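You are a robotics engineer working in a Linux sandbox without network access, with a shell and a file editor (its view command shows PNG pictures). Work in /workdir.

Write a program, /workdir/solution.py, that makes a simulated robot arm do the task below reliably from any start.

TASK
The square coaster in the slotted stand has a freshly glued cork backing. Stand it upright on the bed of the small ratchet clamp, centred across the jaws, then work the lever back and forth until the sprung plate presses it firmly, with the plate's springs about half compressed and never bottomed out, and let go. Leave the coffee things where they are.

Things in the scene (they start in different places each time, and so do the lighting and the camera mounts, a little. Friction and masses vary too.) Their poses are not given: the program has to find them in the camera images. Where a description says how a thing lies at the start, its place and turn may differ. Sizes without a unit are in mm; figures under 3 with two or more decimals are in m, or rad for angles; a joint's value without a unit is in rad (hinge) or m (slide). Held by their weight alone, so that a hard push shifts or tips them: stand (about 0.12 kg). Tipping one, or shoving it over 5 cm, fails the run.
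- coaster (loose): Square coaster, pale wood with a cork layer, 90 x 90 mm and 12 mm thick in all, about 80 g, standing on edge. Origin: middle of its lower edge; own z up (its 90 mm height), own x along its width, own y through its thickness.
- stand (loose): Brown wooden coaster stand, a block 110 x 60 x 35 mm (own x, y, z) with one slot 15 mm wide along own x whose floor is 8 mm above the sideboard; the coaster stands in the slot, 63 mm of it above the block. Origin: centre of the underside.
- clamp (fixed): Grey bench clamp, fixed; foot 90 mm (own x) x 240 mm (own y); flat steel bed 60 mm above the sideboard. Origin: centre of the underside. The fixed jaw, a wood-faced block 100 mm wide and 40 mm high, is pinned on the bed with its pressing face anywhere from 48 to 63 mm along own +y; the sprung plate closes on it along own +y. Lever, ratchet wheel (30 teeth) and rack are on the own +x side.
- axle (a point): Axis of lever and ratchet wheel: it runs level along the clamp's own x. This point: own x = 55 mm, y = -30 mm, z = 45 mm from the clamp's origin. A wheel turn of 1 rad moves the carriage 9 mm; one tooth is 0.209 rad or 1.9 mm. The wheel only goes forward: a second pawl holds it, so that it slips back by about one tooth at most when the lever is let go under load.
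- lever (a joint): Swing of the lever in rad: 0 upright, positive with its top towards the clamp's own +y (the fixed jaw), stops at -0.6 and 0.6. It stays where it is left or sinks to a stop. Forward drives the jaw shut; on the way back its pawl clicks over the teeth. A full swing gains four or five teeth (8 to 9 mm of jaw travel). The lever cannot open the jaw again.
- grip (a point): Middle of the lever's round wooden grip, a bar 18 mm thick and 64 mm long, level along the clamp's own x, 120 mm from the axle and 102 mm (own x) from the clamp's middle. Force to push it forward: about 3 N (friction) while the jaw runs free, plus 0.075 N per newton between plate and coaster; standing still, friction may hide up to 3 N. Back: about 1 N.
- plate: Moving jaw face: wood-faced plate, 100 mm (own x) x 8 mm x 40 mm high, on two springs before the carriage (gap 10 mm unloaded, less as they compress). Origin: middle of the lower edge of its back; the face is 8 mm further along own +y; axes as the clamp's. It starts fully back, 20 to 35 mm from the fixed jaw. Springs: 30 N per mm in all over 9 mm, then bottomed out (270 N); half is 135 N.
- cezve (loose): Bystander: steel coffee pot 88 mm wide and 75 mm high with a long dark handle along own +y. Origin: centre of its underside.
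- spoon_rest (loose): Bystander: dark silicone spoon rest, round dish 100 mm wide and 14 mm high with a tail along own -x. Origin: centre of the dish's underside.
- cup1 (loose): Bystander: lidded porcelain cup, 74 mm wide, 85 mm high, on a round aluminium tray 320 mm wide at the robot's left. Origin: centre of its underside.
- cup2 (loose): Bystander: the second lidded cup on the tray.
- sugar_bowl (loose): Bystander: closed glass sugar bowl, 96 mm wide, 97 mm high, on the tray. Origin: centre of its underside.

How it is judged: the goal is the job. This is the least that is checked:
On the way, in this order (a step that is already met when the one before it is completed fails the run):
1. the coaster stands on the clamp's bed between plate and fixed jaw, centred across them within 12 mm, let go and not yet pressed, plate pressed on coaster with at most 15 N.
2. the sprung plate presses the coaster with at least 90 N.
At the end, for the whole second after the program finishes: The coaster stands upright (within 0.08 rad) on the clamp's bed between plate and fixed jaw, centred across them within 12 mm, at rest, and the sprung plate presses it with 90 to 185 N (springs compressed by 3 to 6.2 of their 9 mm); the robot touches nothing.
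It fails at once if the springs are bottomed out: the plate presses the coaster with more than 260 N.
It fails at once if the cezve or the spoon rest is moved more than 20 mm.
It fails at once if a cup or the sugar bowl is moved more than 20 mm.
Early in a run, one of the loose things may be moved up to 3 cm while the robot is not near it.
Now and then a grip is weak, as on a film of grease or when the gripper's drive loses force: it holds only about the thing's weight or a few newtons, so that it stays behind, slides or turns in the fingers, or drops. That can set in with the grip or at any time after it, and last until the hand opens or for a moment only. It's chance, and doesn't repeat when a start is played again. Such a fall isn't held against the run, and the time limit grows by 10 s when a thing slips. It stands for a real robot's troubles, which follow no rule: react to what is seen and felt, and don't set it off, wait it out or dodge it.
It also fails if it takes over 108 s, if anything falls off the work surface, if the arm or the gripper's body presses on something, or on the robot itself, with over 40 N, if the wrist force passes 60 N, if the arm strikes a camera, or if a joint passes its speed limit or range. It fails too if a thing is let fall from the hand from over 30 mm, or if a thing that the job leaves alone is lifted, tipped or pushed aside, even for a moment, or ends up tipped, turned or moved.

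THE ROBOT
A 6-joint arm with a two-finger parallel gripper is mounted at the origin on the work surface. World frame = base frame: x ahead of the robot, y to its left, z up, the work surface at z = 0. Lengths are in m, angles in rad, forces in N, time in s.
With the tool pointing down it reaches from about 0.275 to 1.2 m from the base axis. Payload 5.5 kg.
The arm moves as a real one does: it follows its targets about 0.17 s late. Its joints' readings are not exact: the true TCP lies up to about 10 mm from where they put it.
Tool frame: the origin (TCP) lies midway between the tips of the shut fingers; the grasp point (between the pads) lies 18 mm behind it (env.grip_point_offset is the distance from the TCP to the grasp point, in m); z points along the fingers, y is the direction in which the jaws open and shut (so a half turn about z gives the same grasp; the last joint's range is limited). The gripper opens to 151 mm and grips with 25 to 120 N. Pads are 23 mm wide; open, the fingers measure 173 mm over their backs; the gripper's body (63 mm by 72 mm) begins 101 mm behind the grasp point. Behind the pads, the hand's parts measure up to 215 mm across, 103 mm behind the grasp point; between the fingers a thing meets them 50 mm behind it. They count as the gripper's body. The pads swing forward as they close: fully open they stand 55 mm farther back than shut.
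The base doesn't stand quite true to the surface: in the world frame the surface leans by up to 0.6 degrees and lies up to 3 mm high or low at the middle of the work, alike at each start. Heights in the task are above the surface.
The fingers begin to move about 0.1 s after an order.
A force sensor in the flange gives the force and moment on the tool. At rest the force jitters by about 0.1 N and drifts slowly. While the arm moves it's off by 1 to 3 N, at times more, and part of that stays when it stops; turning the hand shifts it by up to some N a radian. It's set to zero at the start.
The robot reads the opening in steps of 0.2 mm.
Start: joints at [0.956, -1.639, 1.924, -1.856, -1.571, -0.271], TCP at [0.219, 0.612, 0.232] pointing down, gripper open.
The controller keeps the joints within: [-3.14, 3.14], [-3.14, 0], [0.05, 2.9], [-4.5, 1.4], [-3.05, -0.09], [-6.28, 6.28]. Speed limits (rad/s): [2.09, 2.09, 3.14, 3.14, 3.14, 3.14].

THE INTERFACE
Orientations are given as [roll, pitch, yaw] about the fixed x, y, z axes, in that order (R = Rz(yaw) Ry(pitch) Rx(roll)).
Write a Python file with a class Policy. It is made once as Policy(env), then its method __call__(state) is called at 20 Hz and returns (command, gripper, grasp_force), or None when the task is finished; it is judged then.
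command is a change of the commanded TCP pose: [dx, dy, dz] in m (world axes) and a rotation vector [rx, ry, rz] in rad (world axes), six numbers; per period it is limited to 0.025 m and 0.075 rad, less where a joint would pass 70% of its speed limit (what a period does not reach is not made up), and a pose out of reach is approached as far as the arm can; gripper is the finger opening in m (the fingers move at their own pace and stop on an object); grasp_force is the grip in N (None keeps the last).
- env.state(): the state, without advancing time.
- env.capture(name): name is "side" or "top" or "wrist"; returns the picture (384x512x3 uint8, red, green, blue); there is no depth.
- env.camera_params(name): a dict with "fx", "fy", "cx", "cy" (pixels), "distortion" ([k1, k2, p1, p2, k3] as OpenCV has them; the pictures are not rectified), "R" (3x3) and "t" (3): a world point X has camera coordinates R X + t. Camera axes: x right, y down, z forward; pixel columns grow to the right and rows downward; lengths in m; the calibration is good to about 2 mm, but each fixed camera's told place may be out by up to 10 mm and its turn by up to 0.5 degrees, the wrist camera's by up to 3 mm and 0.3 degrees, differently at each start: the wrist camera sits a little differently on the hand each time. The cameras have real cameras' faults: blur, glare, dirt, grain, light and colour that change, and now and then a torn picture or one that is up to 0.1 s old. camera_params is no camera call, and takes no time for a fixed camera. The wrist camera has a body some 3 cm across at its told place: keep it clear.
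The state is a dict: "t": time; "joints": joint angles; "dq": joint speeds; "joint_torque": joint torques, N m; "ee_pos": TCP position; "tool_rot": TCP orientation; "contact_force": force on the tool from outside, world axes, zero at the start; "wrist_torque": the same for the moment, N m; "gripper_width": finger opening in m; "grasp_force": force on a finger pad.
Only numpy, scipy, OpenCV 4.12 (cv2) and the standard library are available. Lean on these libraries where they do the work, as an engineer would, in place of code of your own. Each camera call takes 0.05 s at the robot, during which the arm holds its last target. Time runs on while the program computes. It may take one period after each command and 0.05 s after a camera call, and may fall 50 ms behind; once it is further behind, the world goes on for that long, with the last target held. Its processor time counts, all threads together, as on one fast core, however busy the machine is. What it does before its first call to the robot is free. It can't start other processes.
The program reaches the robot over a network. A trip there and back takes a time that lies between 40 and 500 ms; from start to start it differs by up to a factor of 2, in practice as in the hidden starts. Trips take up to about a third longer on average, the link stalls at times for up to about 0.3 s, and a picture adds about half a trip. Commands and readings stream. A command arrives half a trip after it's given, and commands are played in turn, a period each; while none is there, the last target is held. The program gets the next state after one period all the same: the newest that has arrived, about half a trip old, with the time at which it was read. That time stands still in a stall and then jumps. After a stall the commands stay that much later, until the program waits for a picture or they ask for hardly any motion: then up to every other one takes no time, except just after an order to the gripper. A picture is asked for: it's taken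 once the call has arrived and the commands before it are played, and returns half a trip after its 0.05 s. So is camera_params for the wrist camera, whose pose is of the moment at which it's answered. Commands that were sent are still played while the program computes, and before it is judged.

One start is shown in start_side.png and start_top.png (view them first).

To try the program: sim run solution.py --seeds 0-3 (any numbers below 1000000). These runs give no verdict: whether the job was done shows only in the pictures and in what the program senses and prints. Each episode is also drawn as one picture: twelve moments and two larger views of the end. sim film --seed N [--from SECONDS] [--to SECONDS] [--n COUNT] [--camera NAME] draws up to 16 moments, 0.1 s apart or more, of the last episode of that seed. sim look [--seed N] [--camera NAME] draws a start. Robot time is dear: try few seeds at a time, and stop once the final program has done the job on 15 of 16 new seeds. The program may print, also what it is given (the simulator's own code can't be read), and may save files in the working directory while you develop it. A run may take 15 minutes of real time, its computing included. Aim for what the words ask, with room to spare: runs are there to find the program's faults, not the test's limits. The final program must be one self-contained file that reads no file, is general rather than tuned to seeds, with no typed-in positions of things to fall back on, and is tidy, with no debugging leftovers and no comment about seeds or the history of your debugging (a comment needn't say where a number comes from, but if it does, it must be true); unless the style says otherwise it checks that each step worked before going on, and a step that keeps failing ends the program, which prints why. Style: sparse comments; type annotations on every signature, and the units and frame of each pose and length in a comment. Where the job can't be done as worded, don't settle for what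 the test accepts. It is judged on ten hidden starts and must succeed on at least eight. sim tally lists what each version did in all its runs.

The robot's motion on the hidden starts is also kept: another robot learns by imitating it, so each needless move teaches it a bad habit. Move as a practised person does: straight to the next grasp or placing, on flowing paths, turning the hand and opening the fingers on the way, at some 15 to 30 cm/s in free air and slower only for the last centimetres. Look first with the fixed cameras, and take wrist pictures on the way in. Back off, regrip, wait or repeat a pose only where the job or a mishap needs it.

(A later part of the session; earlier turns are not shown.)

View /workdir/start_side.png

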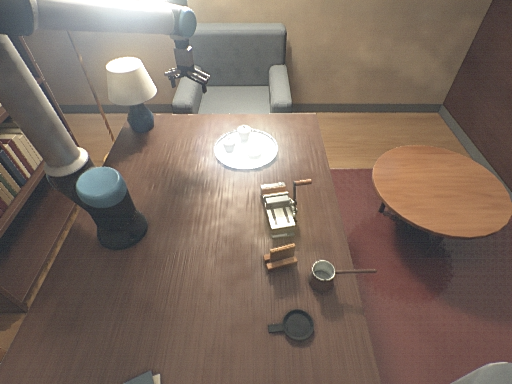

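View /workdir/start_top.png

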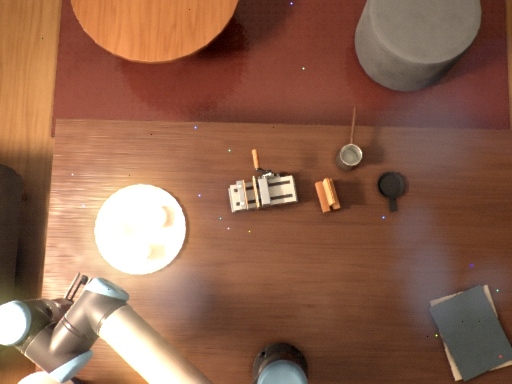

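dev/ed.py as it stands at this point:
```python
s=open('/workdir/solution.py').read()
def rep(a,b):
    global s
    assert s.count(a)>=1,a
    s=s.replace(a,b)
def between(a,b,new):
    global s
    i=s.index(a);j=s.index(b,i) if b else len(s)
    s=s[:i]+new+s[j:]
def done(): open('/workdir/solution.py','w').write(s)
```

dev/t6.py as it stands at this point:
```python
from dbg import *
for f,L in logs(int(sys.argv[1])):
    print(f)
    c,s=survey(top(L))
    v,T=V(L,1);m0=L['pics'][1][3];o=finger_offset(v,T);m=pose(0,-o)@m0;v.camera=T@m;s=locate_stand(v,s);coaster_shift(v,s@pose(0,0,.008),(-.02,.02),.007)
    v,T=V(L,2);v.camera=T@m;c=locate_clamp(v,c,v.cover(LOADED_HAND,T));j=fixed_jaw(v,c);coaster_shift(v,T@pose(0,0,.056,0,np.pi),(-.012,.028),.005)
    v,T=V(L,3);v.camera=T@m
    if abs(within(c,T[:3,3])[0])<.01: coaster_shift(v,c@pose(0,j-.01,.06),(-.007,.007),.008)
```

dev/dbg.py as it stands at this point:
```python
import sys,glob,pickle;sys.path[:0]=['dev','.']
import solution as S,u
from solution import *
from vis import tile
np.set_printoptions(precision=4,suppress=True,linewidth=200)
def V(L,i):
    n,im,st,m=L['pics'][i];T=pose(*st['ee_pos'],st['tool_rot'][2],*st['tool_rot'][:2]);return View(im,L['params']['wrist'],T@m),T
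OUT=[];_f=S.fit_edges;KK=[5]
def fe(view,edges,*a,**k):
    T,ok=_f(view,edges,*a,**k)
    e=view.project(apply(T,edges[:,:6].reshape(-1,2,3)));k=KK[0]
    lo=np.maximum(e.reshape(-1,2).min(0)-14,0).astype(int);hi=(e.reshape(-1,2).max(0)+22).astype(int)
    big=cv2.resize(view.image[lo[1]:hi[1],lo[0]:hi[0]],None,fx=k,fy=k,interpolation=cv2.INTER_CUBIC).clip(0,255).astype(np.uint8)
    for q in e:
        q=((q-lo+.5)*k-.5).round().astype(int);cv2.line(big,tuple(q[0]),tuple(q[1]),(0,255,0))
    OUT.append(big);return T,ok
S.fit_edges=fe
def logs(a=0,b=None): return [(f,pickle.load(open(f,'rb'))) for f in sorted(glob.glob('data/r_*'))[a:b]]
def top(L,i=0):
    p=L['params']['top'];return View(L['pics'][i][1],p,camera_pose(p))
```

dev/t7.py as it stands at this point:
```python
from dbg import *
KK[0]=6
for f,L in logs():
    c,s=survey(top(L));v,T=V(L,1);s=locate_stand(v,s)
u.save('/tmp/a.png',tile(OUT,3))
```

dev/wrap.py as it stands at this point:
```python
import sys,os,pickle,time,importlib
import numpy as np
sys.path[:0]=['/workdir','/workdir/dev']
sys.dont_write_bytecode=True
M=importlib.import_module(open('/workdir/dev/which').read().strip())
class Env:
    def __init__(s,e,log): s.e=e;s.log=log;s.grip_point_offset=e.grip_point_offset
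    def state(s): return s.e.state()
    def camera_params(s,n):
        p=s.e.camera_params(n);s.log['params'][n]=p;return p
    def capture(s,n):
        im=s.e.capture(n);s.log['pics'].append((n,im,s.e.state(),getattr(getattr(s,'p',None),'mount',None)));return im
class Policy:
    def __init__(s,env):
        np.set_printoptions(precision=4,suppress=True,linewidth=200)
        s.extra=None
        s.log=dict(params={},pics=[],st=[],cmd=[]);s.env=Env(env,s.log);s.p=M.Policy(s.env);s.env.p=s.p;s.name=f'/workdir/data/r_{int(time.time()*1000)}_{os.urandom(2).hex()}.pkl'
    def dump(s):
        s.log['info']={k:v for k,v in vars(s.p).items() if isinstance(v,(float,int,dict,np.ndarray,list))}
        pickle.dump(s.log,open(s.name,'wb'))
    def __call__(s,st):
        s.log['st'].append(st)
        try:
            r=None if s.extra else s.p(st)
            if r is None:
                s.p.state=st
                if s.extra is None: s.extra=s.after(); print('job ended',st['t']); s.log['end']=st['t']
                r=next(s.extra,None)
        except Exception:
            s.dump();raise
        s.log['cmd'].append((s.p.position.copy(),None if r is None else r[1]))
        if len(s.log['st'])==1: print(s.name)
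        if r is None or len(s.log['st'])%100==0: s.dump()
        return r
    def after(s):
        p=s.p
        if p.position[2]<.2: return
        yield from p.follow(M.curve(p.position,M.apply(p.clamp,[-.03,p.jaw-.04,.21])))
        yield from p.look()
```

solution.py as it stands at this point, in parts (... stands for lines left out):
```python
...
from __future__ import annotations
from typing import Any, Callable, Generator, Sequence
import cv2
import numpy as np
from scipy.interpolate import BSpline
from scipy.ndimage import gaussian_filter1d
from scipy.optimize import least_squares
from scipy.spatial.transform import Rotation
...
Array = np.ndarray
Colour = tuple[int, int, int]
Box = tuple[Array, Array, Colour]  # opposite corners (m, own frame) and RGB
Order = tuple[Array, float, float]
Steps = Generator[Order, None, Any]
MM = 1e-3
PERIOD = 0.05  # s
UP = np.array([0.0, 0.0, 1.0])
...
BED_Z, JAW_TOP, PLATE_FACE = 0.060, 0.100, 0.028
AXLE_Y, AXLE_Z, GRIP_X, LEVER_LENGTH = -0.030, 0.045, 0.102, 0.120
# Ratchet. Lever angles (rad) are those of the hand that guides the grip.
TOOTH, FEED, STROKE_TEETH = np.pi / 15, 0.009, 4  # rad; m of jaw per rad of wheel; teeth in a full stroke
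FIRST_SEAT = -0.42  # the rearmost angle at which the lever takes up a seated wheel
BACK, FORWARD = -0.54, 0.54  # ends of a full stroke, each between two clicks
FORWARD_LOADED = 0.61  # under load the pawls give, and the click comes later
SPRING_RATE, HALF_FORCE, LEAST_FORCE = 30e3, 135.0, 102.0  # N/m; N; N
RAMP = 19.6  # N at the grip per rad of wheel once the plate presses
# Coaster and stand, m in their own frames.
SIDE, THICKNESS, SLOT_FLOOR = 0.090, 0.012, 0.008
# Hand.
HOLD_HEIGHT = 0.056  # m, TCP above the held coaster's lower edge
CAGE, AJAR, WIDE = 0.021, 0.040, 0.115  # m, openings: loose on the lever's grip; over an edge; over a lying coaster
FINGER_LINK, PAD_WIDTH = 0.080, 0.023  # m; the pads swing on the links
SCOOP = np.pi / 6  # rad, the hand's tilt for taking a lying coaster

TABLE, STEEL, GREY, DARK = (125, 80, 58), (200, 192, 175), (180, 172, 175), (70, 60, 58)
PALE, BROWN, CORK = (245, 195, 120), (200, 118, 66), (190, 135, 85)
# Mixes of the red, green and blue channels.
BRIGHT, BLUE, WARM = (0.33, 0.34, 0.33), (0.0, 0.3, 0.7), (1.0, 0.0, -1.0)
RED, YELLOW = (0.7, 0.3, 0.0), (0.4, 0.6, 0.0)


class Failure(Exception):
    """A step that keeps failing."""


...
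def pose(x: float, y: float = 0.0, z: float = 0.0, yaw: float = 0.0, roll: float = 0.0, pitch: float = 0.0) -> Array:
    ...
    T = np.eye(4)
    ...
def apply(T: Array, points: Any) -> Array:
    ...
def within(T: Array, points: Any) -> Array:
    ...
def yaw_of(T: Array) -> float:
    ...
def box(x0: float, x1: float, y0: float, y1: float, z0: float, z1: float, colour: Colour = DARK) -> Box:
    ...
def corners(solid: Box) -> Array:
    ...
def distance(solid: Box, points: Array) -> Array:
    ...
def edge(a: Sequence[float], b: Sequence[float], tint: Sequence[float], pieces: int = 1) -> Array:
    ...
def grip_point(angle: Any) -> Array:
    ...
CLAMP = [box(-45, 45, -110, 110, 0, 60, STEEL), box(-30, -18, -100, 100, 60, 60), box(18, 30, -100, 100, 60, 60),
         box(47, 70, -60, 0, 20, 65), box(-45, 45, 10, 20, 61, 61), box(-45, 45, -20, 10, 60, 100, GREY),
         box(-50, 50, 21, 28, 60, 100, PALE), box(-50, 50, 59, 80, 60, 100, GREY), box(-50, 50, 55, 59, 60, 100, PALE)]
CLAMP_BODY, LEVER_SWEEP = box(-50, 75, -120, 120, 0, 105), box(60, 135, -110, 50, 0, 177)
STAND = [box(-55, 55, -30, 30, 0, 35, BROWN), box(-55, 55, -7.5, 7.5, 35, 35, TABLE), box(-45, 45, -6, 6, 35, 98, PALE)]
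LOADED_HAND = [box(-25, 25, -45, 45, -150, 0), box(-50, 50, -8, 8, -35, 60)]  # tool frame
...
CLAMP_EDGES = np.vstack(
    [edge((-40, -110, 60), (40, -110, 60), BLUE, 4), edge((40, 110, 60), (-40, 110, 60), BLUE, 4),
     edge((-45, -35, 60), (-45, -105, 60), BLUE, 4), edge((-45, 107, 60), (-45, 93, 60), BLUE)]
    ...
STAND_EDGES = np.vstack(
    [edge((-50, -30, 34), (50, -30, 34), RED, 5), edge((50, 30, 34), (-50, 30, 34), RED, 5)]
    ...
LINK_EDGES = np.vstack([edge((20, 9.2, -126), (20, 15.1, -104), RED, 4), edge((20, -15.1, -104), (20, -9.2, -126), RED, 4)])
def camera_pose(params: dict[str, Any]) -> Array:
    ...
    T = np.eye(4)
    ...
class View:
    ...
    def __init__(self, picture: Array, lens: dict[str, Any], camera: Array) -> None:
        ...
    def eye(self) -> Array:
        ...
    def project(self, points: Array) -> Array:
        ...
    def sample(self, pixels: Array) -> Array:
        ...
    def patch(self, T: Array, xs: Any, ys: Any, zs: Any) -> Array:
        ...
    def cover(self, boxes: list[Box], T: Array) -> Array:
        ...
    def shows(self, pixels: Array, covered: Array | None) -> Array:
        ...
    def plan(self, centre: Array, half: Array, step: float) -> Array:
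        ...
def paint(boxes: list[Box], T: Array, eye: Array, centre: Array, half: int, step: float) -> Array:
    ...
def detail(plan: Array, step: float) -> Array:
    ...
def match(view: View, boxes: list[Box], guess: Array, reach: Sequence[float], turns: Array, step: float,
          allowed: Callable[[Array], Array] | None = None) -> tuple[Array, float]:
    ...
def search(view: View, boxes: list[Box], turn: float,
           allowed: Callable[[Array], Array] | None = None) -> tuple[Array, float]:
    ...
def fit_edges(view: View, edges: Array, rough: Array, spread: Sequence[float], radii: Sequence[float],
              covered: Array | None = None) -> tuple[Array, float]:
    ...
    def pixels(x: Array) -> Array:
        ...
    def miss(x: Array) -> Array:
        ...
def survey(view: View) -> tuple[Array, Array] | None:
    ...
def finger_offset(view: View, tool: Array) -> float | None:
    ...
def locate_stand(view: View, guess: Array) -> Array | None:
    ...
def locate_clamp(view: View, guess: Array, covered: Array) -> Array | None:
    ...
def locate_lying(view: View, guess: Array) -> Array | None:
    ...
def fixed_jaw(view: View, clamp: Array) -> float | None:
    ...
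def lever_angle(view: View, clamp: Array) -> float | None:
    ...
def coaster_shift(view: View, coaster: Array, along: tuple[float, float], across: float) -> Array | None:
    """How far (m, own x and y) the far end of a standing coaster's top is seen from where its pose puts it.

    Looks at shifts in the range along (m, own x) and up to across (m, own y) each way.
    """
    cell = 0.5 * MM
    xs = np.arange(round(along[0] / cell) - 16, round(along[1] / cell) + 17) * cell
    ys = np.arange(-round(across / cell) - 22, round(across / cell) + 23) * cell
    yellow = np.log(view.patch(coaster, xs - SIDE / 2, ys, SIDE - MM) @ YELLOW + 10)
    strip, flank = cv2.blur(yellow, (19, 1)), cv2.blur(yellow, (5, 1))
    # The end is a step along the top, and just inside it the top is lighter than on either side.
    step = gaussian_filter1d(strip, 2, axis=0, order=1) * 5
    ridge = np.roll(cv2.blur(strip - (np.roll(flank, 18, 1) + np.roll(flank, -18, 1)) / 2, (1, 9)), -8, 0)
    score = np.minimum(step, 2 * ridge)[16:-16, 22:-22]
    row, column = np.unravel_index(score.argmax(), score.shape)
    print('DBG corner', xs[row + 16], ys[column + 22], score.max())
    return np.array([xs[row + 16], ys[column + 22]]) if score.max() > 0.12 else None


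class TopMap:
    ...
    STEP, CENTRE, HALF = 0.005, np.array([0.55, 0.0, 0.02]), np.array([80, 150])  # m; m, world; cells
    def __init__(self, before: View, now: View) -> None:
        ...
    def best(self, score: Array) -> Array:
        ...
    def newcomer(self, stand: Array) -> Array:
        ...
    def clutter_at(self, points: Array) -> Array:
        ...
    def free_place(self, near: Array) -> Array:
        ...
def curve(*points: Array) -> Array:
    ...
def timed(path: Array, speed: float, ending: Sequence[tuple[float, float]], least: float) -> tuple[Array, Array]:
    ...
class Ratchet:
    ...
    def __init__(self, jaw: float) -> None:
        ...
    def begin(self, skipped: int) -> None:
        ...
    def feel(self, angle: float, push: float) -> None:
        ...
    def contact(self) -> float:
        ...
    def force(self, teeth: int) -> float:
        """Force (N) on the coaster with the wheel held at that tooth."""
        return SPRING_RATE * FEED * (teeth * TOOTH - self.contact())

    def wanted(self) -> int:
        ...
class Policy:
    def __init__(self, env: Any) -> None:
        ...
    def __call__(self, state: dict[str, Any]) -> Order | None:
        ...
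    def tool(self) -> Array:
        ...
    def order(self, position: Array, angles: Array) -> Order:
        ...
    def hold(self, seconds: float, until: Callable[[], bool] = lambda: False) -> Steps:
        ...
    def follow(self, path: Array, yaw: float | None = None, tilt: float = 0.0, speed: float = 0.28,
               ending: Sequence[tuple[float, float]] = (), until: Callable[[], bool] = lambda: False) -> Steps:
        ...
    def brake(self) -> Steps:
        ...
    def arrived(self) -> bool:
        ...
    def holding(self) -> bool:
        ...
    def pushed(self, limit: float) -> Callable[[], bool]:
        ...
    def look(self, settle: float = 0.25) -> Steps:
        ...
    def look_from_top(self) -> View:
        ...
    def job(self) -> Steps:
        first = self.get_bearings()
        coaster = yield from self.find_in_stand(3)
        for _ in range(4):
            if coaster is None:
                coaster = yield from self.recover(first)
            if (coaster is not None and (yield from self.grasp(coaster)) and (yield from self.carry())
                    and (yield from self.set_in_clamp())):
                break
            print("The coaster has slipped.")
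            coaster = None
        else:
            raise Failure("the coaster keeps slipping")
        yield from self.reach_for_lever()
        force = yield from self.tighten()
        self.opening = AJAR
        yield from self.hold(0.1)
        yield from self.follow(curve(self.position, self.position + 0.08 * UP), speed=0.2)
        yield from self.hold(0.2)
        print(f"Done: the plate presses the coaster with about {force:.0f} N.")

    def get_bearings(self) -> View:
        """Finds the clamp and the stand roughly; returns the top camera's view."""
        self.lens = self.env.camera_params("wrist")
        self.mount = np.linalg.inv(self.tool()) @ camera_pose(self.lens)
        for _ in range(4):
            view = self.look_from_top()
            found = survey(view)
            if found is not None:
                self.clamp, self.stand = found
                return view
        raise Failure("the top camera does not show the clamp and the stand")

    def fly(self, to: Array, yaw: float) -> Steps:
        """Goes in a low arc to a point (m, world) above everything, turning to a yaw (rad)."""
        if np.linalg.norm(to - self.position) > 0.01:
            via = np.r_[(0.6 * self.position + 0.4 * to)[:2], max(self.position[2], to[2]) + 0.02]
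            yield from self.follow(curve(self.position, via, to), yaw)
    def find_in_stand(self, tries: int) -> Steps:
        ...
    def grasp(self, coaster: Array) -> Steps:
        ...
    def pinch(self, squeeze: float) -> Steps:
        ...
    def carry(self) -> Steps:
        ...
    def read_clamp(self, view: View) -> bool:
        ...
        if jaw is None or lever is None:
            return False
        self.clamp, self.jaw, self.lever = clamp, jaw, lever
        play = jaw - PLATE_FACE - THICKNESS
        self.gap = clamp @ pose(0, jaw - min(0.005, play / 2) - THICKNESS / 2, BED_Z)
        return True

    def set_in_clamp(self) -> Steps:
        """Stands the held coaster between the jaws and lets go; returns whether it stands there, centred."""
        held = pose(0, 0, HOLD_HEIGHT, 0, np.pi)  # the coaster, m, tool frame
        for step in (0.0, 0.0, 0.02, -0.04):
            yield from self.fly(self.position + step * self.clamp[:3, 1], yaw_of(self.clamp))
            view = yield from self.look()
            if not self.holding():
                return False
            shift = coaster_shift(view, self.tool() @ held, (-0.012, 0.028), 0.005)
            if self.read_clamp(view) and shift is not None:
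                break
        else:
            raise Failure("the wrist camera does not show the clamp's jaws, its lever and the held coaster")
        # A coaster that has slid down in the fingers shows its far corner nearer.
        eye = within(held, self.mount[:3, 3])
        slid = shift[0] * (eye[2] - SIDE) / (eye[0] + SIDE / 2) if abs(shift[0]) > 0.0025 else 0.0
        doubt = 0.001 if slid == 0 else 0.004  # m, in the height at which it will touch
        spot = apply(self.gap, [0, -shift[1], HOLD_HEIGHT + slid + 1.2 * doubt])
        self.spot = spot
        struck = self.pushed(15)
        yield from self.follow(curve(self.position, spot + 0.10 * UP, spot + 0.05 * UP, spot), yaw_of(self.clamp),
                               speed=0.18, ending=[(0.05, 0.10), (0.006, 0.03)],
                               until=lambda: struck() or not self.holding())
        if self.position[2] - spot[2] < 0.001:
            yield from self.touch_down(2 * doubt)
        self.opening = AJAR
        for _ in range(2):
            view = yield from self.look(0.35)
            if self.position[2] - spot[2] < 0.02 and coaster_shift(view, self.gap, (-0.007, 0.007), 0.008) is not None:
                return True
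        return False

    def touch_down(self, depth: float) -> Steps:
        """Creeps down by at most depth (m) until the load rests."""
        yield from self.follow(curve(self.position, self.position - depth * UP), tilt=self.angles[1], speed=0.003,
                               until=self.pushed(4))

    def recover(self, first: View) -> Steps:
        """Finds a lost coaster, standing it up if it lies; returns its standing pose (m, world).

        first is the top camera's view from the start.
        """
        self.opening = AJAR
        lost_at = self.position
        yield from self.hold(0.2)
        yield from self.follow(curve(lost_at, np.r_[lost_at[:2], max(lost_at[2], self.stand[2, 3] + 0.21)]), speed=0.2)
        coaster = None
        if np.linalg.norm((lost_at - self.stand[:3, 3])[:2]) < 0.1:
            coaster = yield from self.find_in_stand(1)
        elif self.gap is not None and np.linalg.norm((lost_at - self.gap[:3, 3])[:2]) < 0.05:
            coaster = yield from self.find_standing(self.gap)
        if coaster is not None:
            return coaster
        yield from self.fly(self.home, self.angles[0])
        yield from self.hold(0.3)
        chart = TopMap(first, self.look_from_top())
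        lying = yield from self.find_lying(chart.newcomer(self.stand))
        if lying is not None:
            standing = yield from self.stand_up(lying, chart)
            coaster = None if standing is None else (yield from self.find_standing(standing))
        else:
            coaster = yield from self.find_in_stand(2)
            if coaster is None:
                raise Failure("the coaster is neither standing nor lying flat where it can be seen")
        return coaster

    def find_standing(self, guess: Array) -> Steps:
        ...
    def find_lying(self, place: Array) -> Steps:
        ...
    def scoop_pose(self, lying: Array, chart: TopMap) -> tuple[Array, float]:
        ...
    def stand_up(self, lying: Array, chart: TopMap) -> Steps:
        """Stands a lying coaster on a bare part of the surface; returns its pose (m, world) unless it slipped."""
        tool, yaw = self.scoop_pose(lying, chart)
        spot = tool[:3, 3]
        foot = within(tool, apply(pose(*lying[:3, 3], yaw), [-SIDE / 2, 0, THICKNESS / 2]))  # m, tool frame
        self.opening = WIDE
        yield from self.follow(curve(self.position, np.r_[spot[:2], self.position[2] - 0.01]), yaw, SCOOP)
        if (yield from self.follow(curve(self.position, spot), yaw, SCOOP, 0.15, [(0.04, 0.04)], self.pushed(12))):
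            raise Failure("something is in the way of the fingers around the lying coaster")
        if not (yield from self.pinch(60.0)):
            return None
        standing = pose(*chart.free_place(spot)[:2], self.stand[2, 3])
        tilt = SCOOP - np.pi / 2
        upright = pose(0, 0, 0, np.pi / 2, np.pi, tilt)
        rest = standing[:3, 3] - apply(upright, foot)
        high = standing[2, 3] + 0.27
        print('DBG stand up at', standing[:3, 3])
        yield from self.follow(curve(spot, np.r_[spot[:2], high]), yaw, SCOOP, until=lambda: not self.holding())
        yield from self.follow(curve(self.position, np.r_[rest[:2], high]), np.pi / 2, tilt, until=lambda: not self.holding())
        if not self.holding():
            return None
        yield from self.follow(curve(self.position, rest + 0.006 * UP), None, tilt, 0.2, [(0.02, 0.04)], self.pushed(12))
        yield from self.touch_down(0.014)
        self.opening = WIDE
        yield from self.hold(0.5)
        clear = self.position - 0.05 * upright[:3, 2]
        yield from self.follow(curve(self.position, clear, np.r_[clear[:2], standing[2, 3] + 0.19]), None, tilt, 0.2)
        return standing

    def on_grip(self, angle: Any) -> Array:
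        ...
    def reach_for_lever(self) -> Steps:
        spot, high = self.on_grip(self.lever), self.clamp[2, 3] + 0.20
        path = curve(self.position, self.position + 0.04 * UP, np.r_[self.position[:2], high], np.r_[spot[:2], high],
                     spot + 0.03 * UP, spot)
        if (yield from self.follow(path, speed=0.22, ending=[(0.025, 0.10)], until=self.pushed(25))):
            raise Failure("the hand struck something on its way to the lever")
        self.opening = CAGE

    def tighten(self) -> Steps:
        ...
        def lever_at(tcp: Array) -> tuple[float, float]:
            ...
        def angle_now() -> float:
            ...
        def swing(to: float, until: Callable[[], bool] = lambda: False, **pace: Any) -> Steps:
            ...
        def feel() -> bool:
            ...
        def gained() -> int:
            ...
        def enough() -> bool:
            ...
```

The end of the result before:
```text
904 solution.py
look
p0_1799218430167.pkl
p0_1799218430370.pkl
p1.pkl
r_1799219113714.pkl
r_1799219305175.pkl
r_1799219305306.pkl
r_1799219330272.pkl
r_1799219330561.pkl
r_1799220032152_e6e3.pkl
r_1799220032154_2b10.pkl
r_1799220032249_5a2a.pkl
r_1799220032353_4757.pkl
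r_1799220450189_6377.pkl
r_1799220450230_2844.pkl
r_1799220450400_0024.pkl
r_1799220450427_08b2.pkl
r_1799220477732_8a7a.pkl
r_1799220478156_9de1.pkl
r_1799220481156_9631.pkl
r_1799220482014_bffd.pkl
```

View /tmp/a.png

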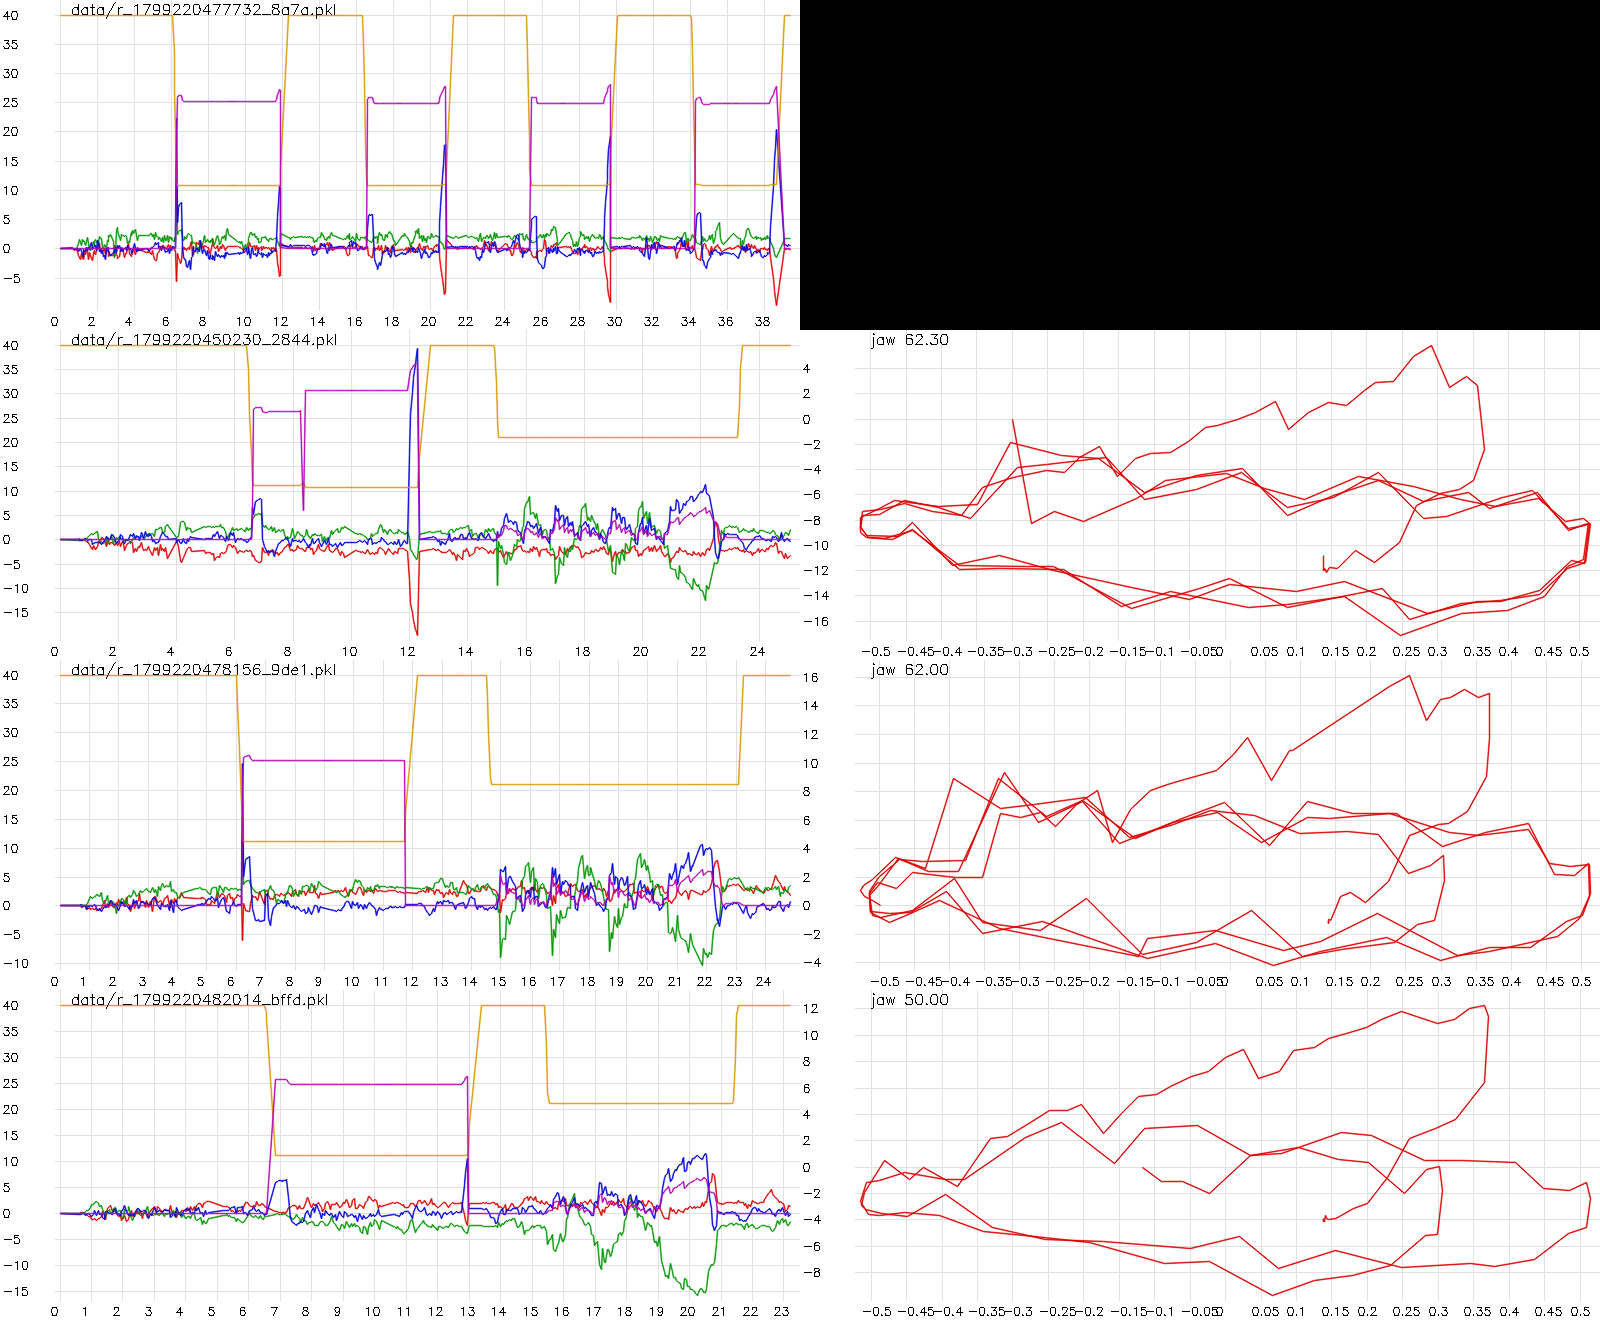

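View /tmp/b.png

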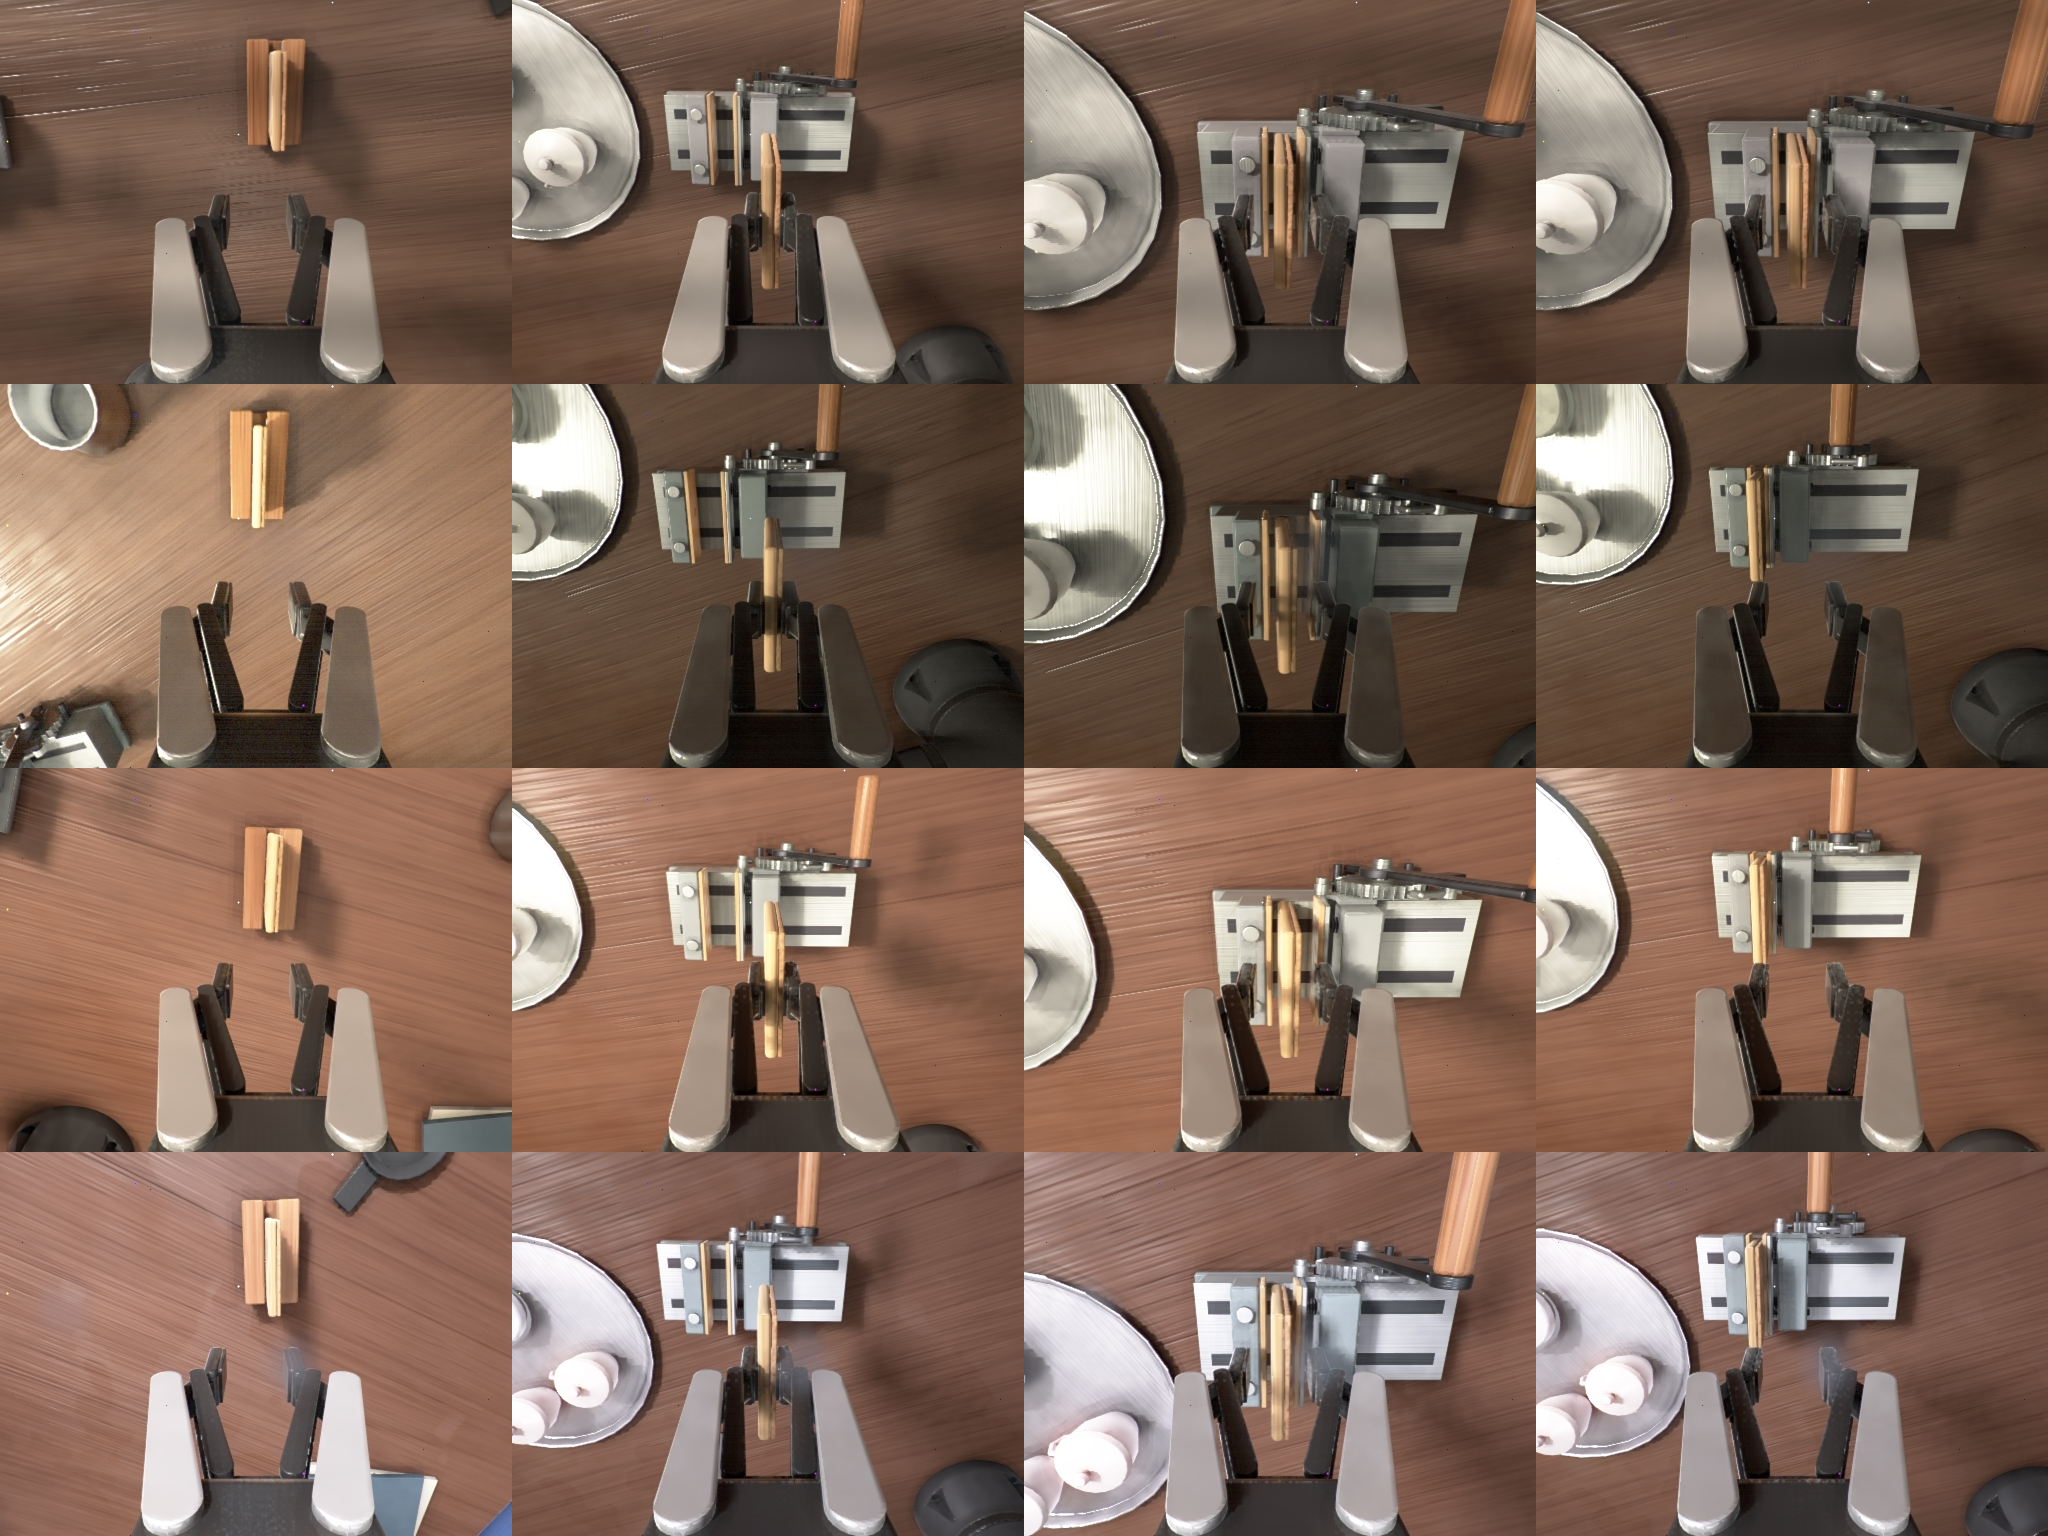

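```bash
cd /workdir; python3 - <<'E'
import sys;sys.path.insert(0,'dev')
from ed import *
rep("RED, YELLOW = (0.7, 0.3, 0.0), (0.4, 0.6, 0.0)","RED, YELLOW = (0.7, 0.3, 0.0), (0.2, 1.0, -0.5)")
rep("yellow = np.log(view.patch(coaster, xs - SIDE / 2, ys, SIDE - MM) @ YELLOW + 10)","yellow = np.log(np.maximum(view.patch(coaster, xs - SIDE / 2, ys, SIDE - MM) @ YELLOW, 0) + 10)")
between("    def set_in_clamp(","    def recover(",'''    def set_in_clamp(self) -> Steps:
        """Stands the held coaster between the jaws and lets go; returns whether it stands there, centred."""
        held = pose(0, 0, HOLD_HEIGHT, 0, np.pi)  # the coaster, m, tool frame
        for step in (0.0, 0.0, 0.02, -0.04):
            yield from self.fly(self.position + step * self.clamp[:3, 1], yaw_of(self.clamp))
            view = yield from self.look()
            if not self.holding():
                return False
            if self.read_clamp(view):
                break
        else:
            raise Failure("the wrist camera does not show the clamp's jaws and lever")
        # A coaster that has slid down in the fingers shows its far corner nearer.
        shift = coaster_shift(view, self.tool() @ held, (-0.012, 0.028), 0.005)
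        if shift is None:
            aside, slid, doubt = 0.0, 0.0, 0.025
        else:
            eye = within(held, self.mount[:3, 3])
            aside, slid = shift[1], max(0.0, shift[0] - MM) * (eye[2] - SIDE) / (eye[0] + SIDE / 2)
            doubt = 0.004 if abs(shift[0]) < 0.003 else 0.010
        rest = apply(self.gap, [0, -aside, HOLD_HEIGHT + slid])
        self.spot = rest
        struck = self.pushed(15)
        path = curve(self.position, rest + 0.10 * UP, rest + 0.05 * UP, rest + doubt * UP)
        stopped = yield from self.follow(path, yaw_of(self.clamp), speed=0.18, ending=[(0.05, 0.10), (0.005, 0.03)],
                                         until=lambda: struck() or not self.holding())
        felt = not stopped and (yield from self.touch_down(rest, 0.002 + slid / 4))
        self.opening = AJAR
        if felt and self.holding() and slid < 0.004 and abs(self.position[2] - rest[2]) < 0.004:
            yield from self.hold(0.15)
            return True
        view = yield from self.look(0.35)
        low = self.position[2] < self.gap[2, 3] + SIDE
        return low and coaster_shift(view, self.gap, (-CENTRED, CENTRED), 0.008) is not None

    def touch_down(self, rest: Array, beyond: float) -> Steps:
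        """Creeps down to where the load should rest (TCP, m, world) and up to beyond (m) further.

        Returns whether it was felt to rest.
        """
        touched = self.pushed(5)
        path = curve(self.position, rest - beyond * UP)
        if not ((yield from self.follow(path, None, self.angles[1], 0.008, [(beyond + 0.001, 0.004)], touched))
                or (yield from self.hold(0.3, touched))):
            return False
        # The target has run ahead of the reading: take that back.
        yield self.order(np.r_[self.position[:2], min(self.state["ee_pos"][2], self.position[2] + 0.003)], self.angles)
        return True

''')
rep('''        yield from self.follow(curve(self.position, rest + 0.006 * UP), None, tilt, 0.2, [(0.02, 0.04)], self.pushed(12))
        yield from self.touch_down(0.014)
''','''        yield from self.follow(curve(self.position, rest + 0.008 * UP), None, tilt, 0.2, [(0.02, 0.04)], self.pushed(12))
        yield from self.touch_down(rest, 0.008)
''')
rep("SIDE, THICKNESS, SLOT_FLOOR = 0.090, 0.012, 0.008\n","SIDE, THICKNESS, SLOT_FLOOR = 0.090, 0.012, 0.008\nCENTRED = 0.006  # how far the coaster may stand from the middle of the jaws\n")
between("        for _ in range(4):\n            if coaster is None:","        yield from self.reach_for_lever()",'''        for _ in range(4):
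            if coaster is None:
                coaster = yield from self.recover(first)
            if coaster is None:
                continue
            if self.gap is not None and np.abs(within(self.gap, coaster[:3, 3])).max() < CENTRED:
                break
            if (yield from self.grasp(coaster)) and (yield from self.carry()) and (yield from self.set_in_clamp()):
                break
            print("The coaster is not where it should be: looking for it.")
            coaster = None
        else:
            raise Failure("the coaster keeps slipping")
''')
rep("spot, high = self.on_grip(self.lever), self.clamp[2, 3] + 0.20\n        path = curve(self.position, self.position + 0.04 * UP, np.r_[self.position[:2], high], np.r_[spot[:2], high],\n                     spot + 0.03 * UP, spot)",
"spot, high = self.on_grip(self.lever), max(self.position[2], self.clamp[2, 3] + 0.20)\n        top = np.r_[self.position[:2], high]\n        path = curve(self.position, (self.position + top) / 2, top, np.r_[spot[:2], high], spot + 0.03 * UP, spot)")
done()
E
python3 dev/t6.py 5 | grep -E "corner|data"
cat > dev/t10.py <<'E'
from dbg import *
rows=[]
for f,L in logs(int(sys.argv[1])):
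    I=L['info']
    if 'teeth' not in I: continue
    for i in (2,-1):
        v,T=V(L,i);c,ok=fit_edges(v,CLAMP_EDGES,I['clamp'],[.002,.002,.002,.005,.003,.003],[4,2,1.5])
        im=v.patch(c,np.arange(44,4,-.5)*1e-3,np.arange(-25,85,.08)*1e-3,.1).astype(np.uint8)
        def mark(y,col): cv2.line(im,(int((y+25)/.08),0),(int((y+25)/.08),25),col,1)
        d=0 if i==2 else I['teeth']*1.885; p=0 if i==2 else I['jaw']*1e3-40
        mark(10+d,(255,0,0));mark(-20+d,(255,0,0));mark(20+p,(0,255,0));mark(28+p,(0,255,0))
        cv2.putText(im,f"{f[-8:-4]} gap {10-(d-p):.1f}",(0,70),0,.5,(0,255,255));rows.append(im)
u.save('/tmp/a.png',np.vstack(rows))
E
python3 dev/t10.py 9 > /dev/null
```

View /tmp/a.png

```text
data/r_1799220032152_e6e3.pkl
DBG corner 0.005 0.0 0.4211189642810602
DBG corner 0.001 0.0 0.4046478586230491
DBG corner 0.002 -0.0035 0.4082310056102427
data/r_1799220032154_2b10.pkl
DBG corner 0.0075 -0.0005 0.652451164961818
DBG corner 0.0005 0.0005 0.31890484449829787
DBG corner 0.001 0.0 0.30595456931920284
data/r_1799220032249_5a2a.pkl
DBG corner 0.0055 -0.0015 0.38033934766196686
DBG corner 0.0015 0.0 0.41169012099240737
DBG corner 0.0005 0.0 0.35220331042732633
data/r_1799220032353_4757.pkl
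DBG corner -0.006 0.0005 0.37617751339708017
DBG corner -0.001 0.0 0.5390636026385742
DBG corner 0.0 0.0 0.5097402287461185
data/r_1799220450189_6377.pkl
DBG corner 0.0075 0.0 0.6617785888460842
DBG corner 0.0005 0.0 0.3229063477757866
DBG corner 0.001 -0.0015 0.2937231662917386
data/r_1799220450230_2844.pkl
DBG corner -0.006 0.0005 0.3730073646922287
DBG corner 0.0015 0.0 0.5042190375775548
DBG corner 0.0 -0.002 0.5199305649284105
data/r_1799220450400_0024.pkl
DBG corner 0.005 -0.0015 0.38969664147291083
DBG corner 0.0 0.0 0.38406439728836805
DBG corner 0.001 -0.0015 0.3523754678158336
data/r_1799220450427_08b2.pkl
DBG corner 0.005 0.0005 0.4233902626753048
DBG corner 0.001 0.0 0.4010449660094028
DBG corner 0.0015 -0.002 0.41525699865737015
data/r_1799220477732_8a7a.pkl
DBG corner -0.002 -0.0005 0.6674618056038693
DBG corner 0.001 0.0005 0.34890015591691
DBG corner 0.0015 -0.001 0.0765319739102996
data/r_1799220478156_9de1.pkl
DBG corner 0.0045000000000000005 0.0005 0.6555609908868025
DBG corner 0.0005 0.0 0.3503403431808336
DBG corner 0.001 -0.0035 0.2929814338158962
data/r_1799220481156_9631.pkl
DBG corner -0.002 0.0005 0.6692147465801166
DBG corner 0.001 0.0 0.2658251863542826
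DBG corner 0.001 0.0005 0.28922827072249946
data/r_1799220482014_bffd.pkl
DBG corner -0.007 0.0005 0.6338014745058205
DBG corner 0.002 0.001 0.2548696027972213
DBG corner 0.0015 -0.0025 0.26737499214069854
```

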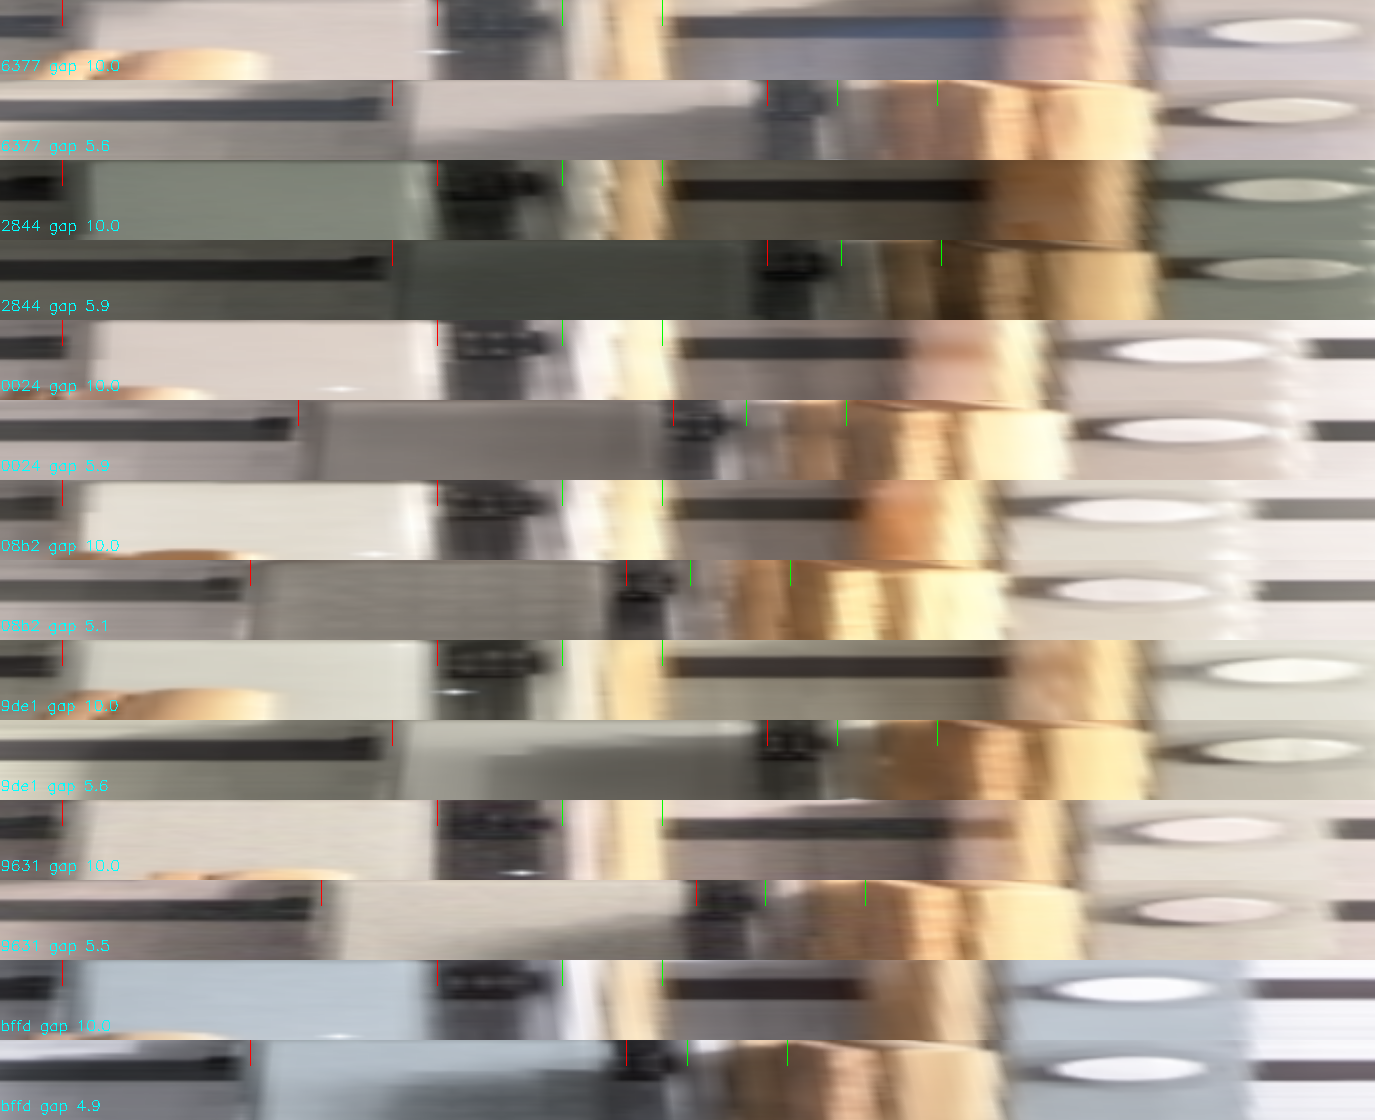

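```bash
cd /workdir; python3 - <<'E'
import sys;sys.path.insert(0,'dev')
from ed import *
rep("SPRING_RATE, HALF_FORCE, LEAST_FORCE = 30e3, 135.0, 102.0  # N/m; N; N","STIFFNESS = 27.3e3  # N per m of feed: the springs in series with the holding pawl\nHALF_FORCE, LEAST_FORCE = 135.0, 102.0  # N on the coaster")
rep("SPRING_RATE","STIFFNESS");rep("RAMP = 19.6","RAMP = 18.8")
done()
w=open('dev/wrap.py').read()
w=w.replace("        s.log['cmd']","        r=s.inject(st,r)\n        s.log['cmd']")
w=w.replace("        s.extra=None\n","        s.extra=None;s.fault=open('/workdir/dev/fault').read().split();s.g0=None;s.left=0\n")
w+='''    def inject(s,st,r):
        if r is None: return r
        if s.left>0:
            s.left-=1;return (r[0],0.0135,r[2])
        if not s.fault or r[1]>0 or st['grasp_force']<15: return r
        p=s.p
        if s.g0 is None: s.g0=p.position.copy()
        d=np.linalg.norm((p.position-s.g0)[:2]);D=np.linalg.norm((p.clamp[:3,3]-s.g0)[:2]);k=s.fault[0]
        go={'stay':p.position[2]>s.g0[2]+.0005,'lift':p.position[2]>s.g0[2]+.06,'transit':d>.35*D,'hover':d>.9*D,'descent':p.gap is not None and p.position[2]<p.gap[2,3]+.056+.035}[k]
        if go: s.left=10 if k=='stay' else 4;s.fault=[];print('INJECT',k,st['t'])
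        return r
'''
open('dev/wrap.py','w').write(w)
E
echo stay > dev/fault; sim run dev/wrap.py --seeds 12; echo transit > dev/fault; sim run dev/wrap.py --seeds 16-17
```

```text
seed 12: ran (28.36 s, 0.2 s of it while the program computed)
  peaks (forces smoothed over 0.04 s; joint_speed as a share of its limit): {'wrist_N': 22.93, 'joint_speed': 0.38}
  printed:
    DBG survey 0.6796740293502808 0.7880310416221619
    /workdir/data/r_1799220942565_b73a.pkl
    DBG links [0.     0.0012 0.0013] 1.0
    DBG stand 0.6911051273345947 0.9444444444444444 [ 0.4929 -0.2131  0.0071] [0.0332 0.0232 0.4163]
    DBG corner -0.002 -0.0005 0.6674618056038693
    INJECT stay 6.3417
    The coaster is not where it should be: looking for it.
    DBG stand 0.7161511778831482 0.9444444444444444 [ 0.4921 -0.2118  0.0069] [0.0446 0.0025 0.4236]
    DBG corner -0.001 -0.002 0.6503080724758772
    DBG clamp 0.5948286652565002 1.0 [0.5114 0.234  0.0105] [0.0088 0.0043]
    DBG jaw 0.05130000000000028 54.2590037536621 67.18263244628906
    DBG lever -0.36499999999999977 54.955639648437504
    DBG corner 0.0005 0.0005 0.33325326115447307
    DBG 9 9 seen 51.30000000000028 felt 51.66000000000029 0.19472590181976557 [0.3734 0.4422 0.0122]
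    Done: the plate presses the coaster with about 145 N.
    job ended 25.4917
seed 12 drawn, picture: /workdir/pics/film_23_12.png
1 run
seed 16: ran (20.92 s, 0.47 s of it while the program computed)
  peaks (forces smoothed over 0.04 s; joint_speed as a share of its limit): {'wrist_N': 10.43, 'joint_speed': 0.53}
  printed:
    DBG survey 0.6669799089431763 0.779201090335846
    /workdir/data/r_1799220980743_925a.pkl
    DBG links [-0.      0.0007 -0.0005] 1.0
    DBG stand 0.6054428815841675 0.9444444444444444 [ 0.4917 -0.1881  0.0067] [0.036  0.0102 0.4167]
    DBG corner 0.0075 -0.0005 0.7149397493306949
    INJECT transit 7.3083
    The coaster is not where it should be: looking for it.
    DBG lying 0.17777426540851593 0.3 [ 0.5352 -0.0439  0.0291] 0.43485377154228205
    DBG lying 0.17780548334121704 0.2 [ 0.437  -0.0833  0.0073] -0.18751583293388258
    DBG stand 0.23419922590255737 0.9444444444444444 [ 0.4916 -0.1873  0.0068] [0.0433 0.0025 0.4233]
    DBG stand 0.23256619274616241 0.9444444444444444 [ 0.4915 -0.187   0.0071] [0.0431 0.0021 0.423 ]
    Giving up: the coaster is neither standing nor lying flat where it can be seen.
    job ended 17.6083
seed 17: ran (23.27 s, 0.41 s of it while the program computed)
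  peaks (forces smoothed over 0.04 s; joint_speed as a share of its limit): {'wrist_N': 7.35, 'joint_speed': 0.45}
  printed:
    DBG survey 0.659852147102356 0.7445084452629089
    /workdir/data/r_1799220980752_42d6.pkl
    DBG links [0.     0.0009 0.0018] 1.0
    DBG stand 0.5881711840629578 0.8888888888888888 [ 0.4494 -0.3382  0.0043] [0.0289 0.0313 0.419 ]
    DBG corner 0.005 0.001 0.34632877670721385
    INJECT transit 8.025
    The coaster is not where it should be: looking for it.
    DBG lying 0.40622469782829285 0.55 [ 0.6174 -0.0906  0.0139] 0.6038847450314357
    DBG lying 0.39005884528160095 0.55 [ 0.6162 -0.0878  0.0079] 0.60592415933174
    DBG stand 0.23943288624286652 0.2222222222222222 [ 0.4935 -0.3428  0.005 ] [0.0011 0.0165 0.4227]
    DBG stand 0.2416272908449173 0.2222222222222222 [ 0.4937 -0.3424  0.0049] [0.0007 0.016  0.4228]
    Giving up: the coaster is neither standing nor lying flat where it can be seen.
    job ended 19.225
seed 16 drawn, picture: /workdir/pics/film_25_16.png
seed 17 drawn, picture: /workdir/pics/film_25_17.png
2 run
```

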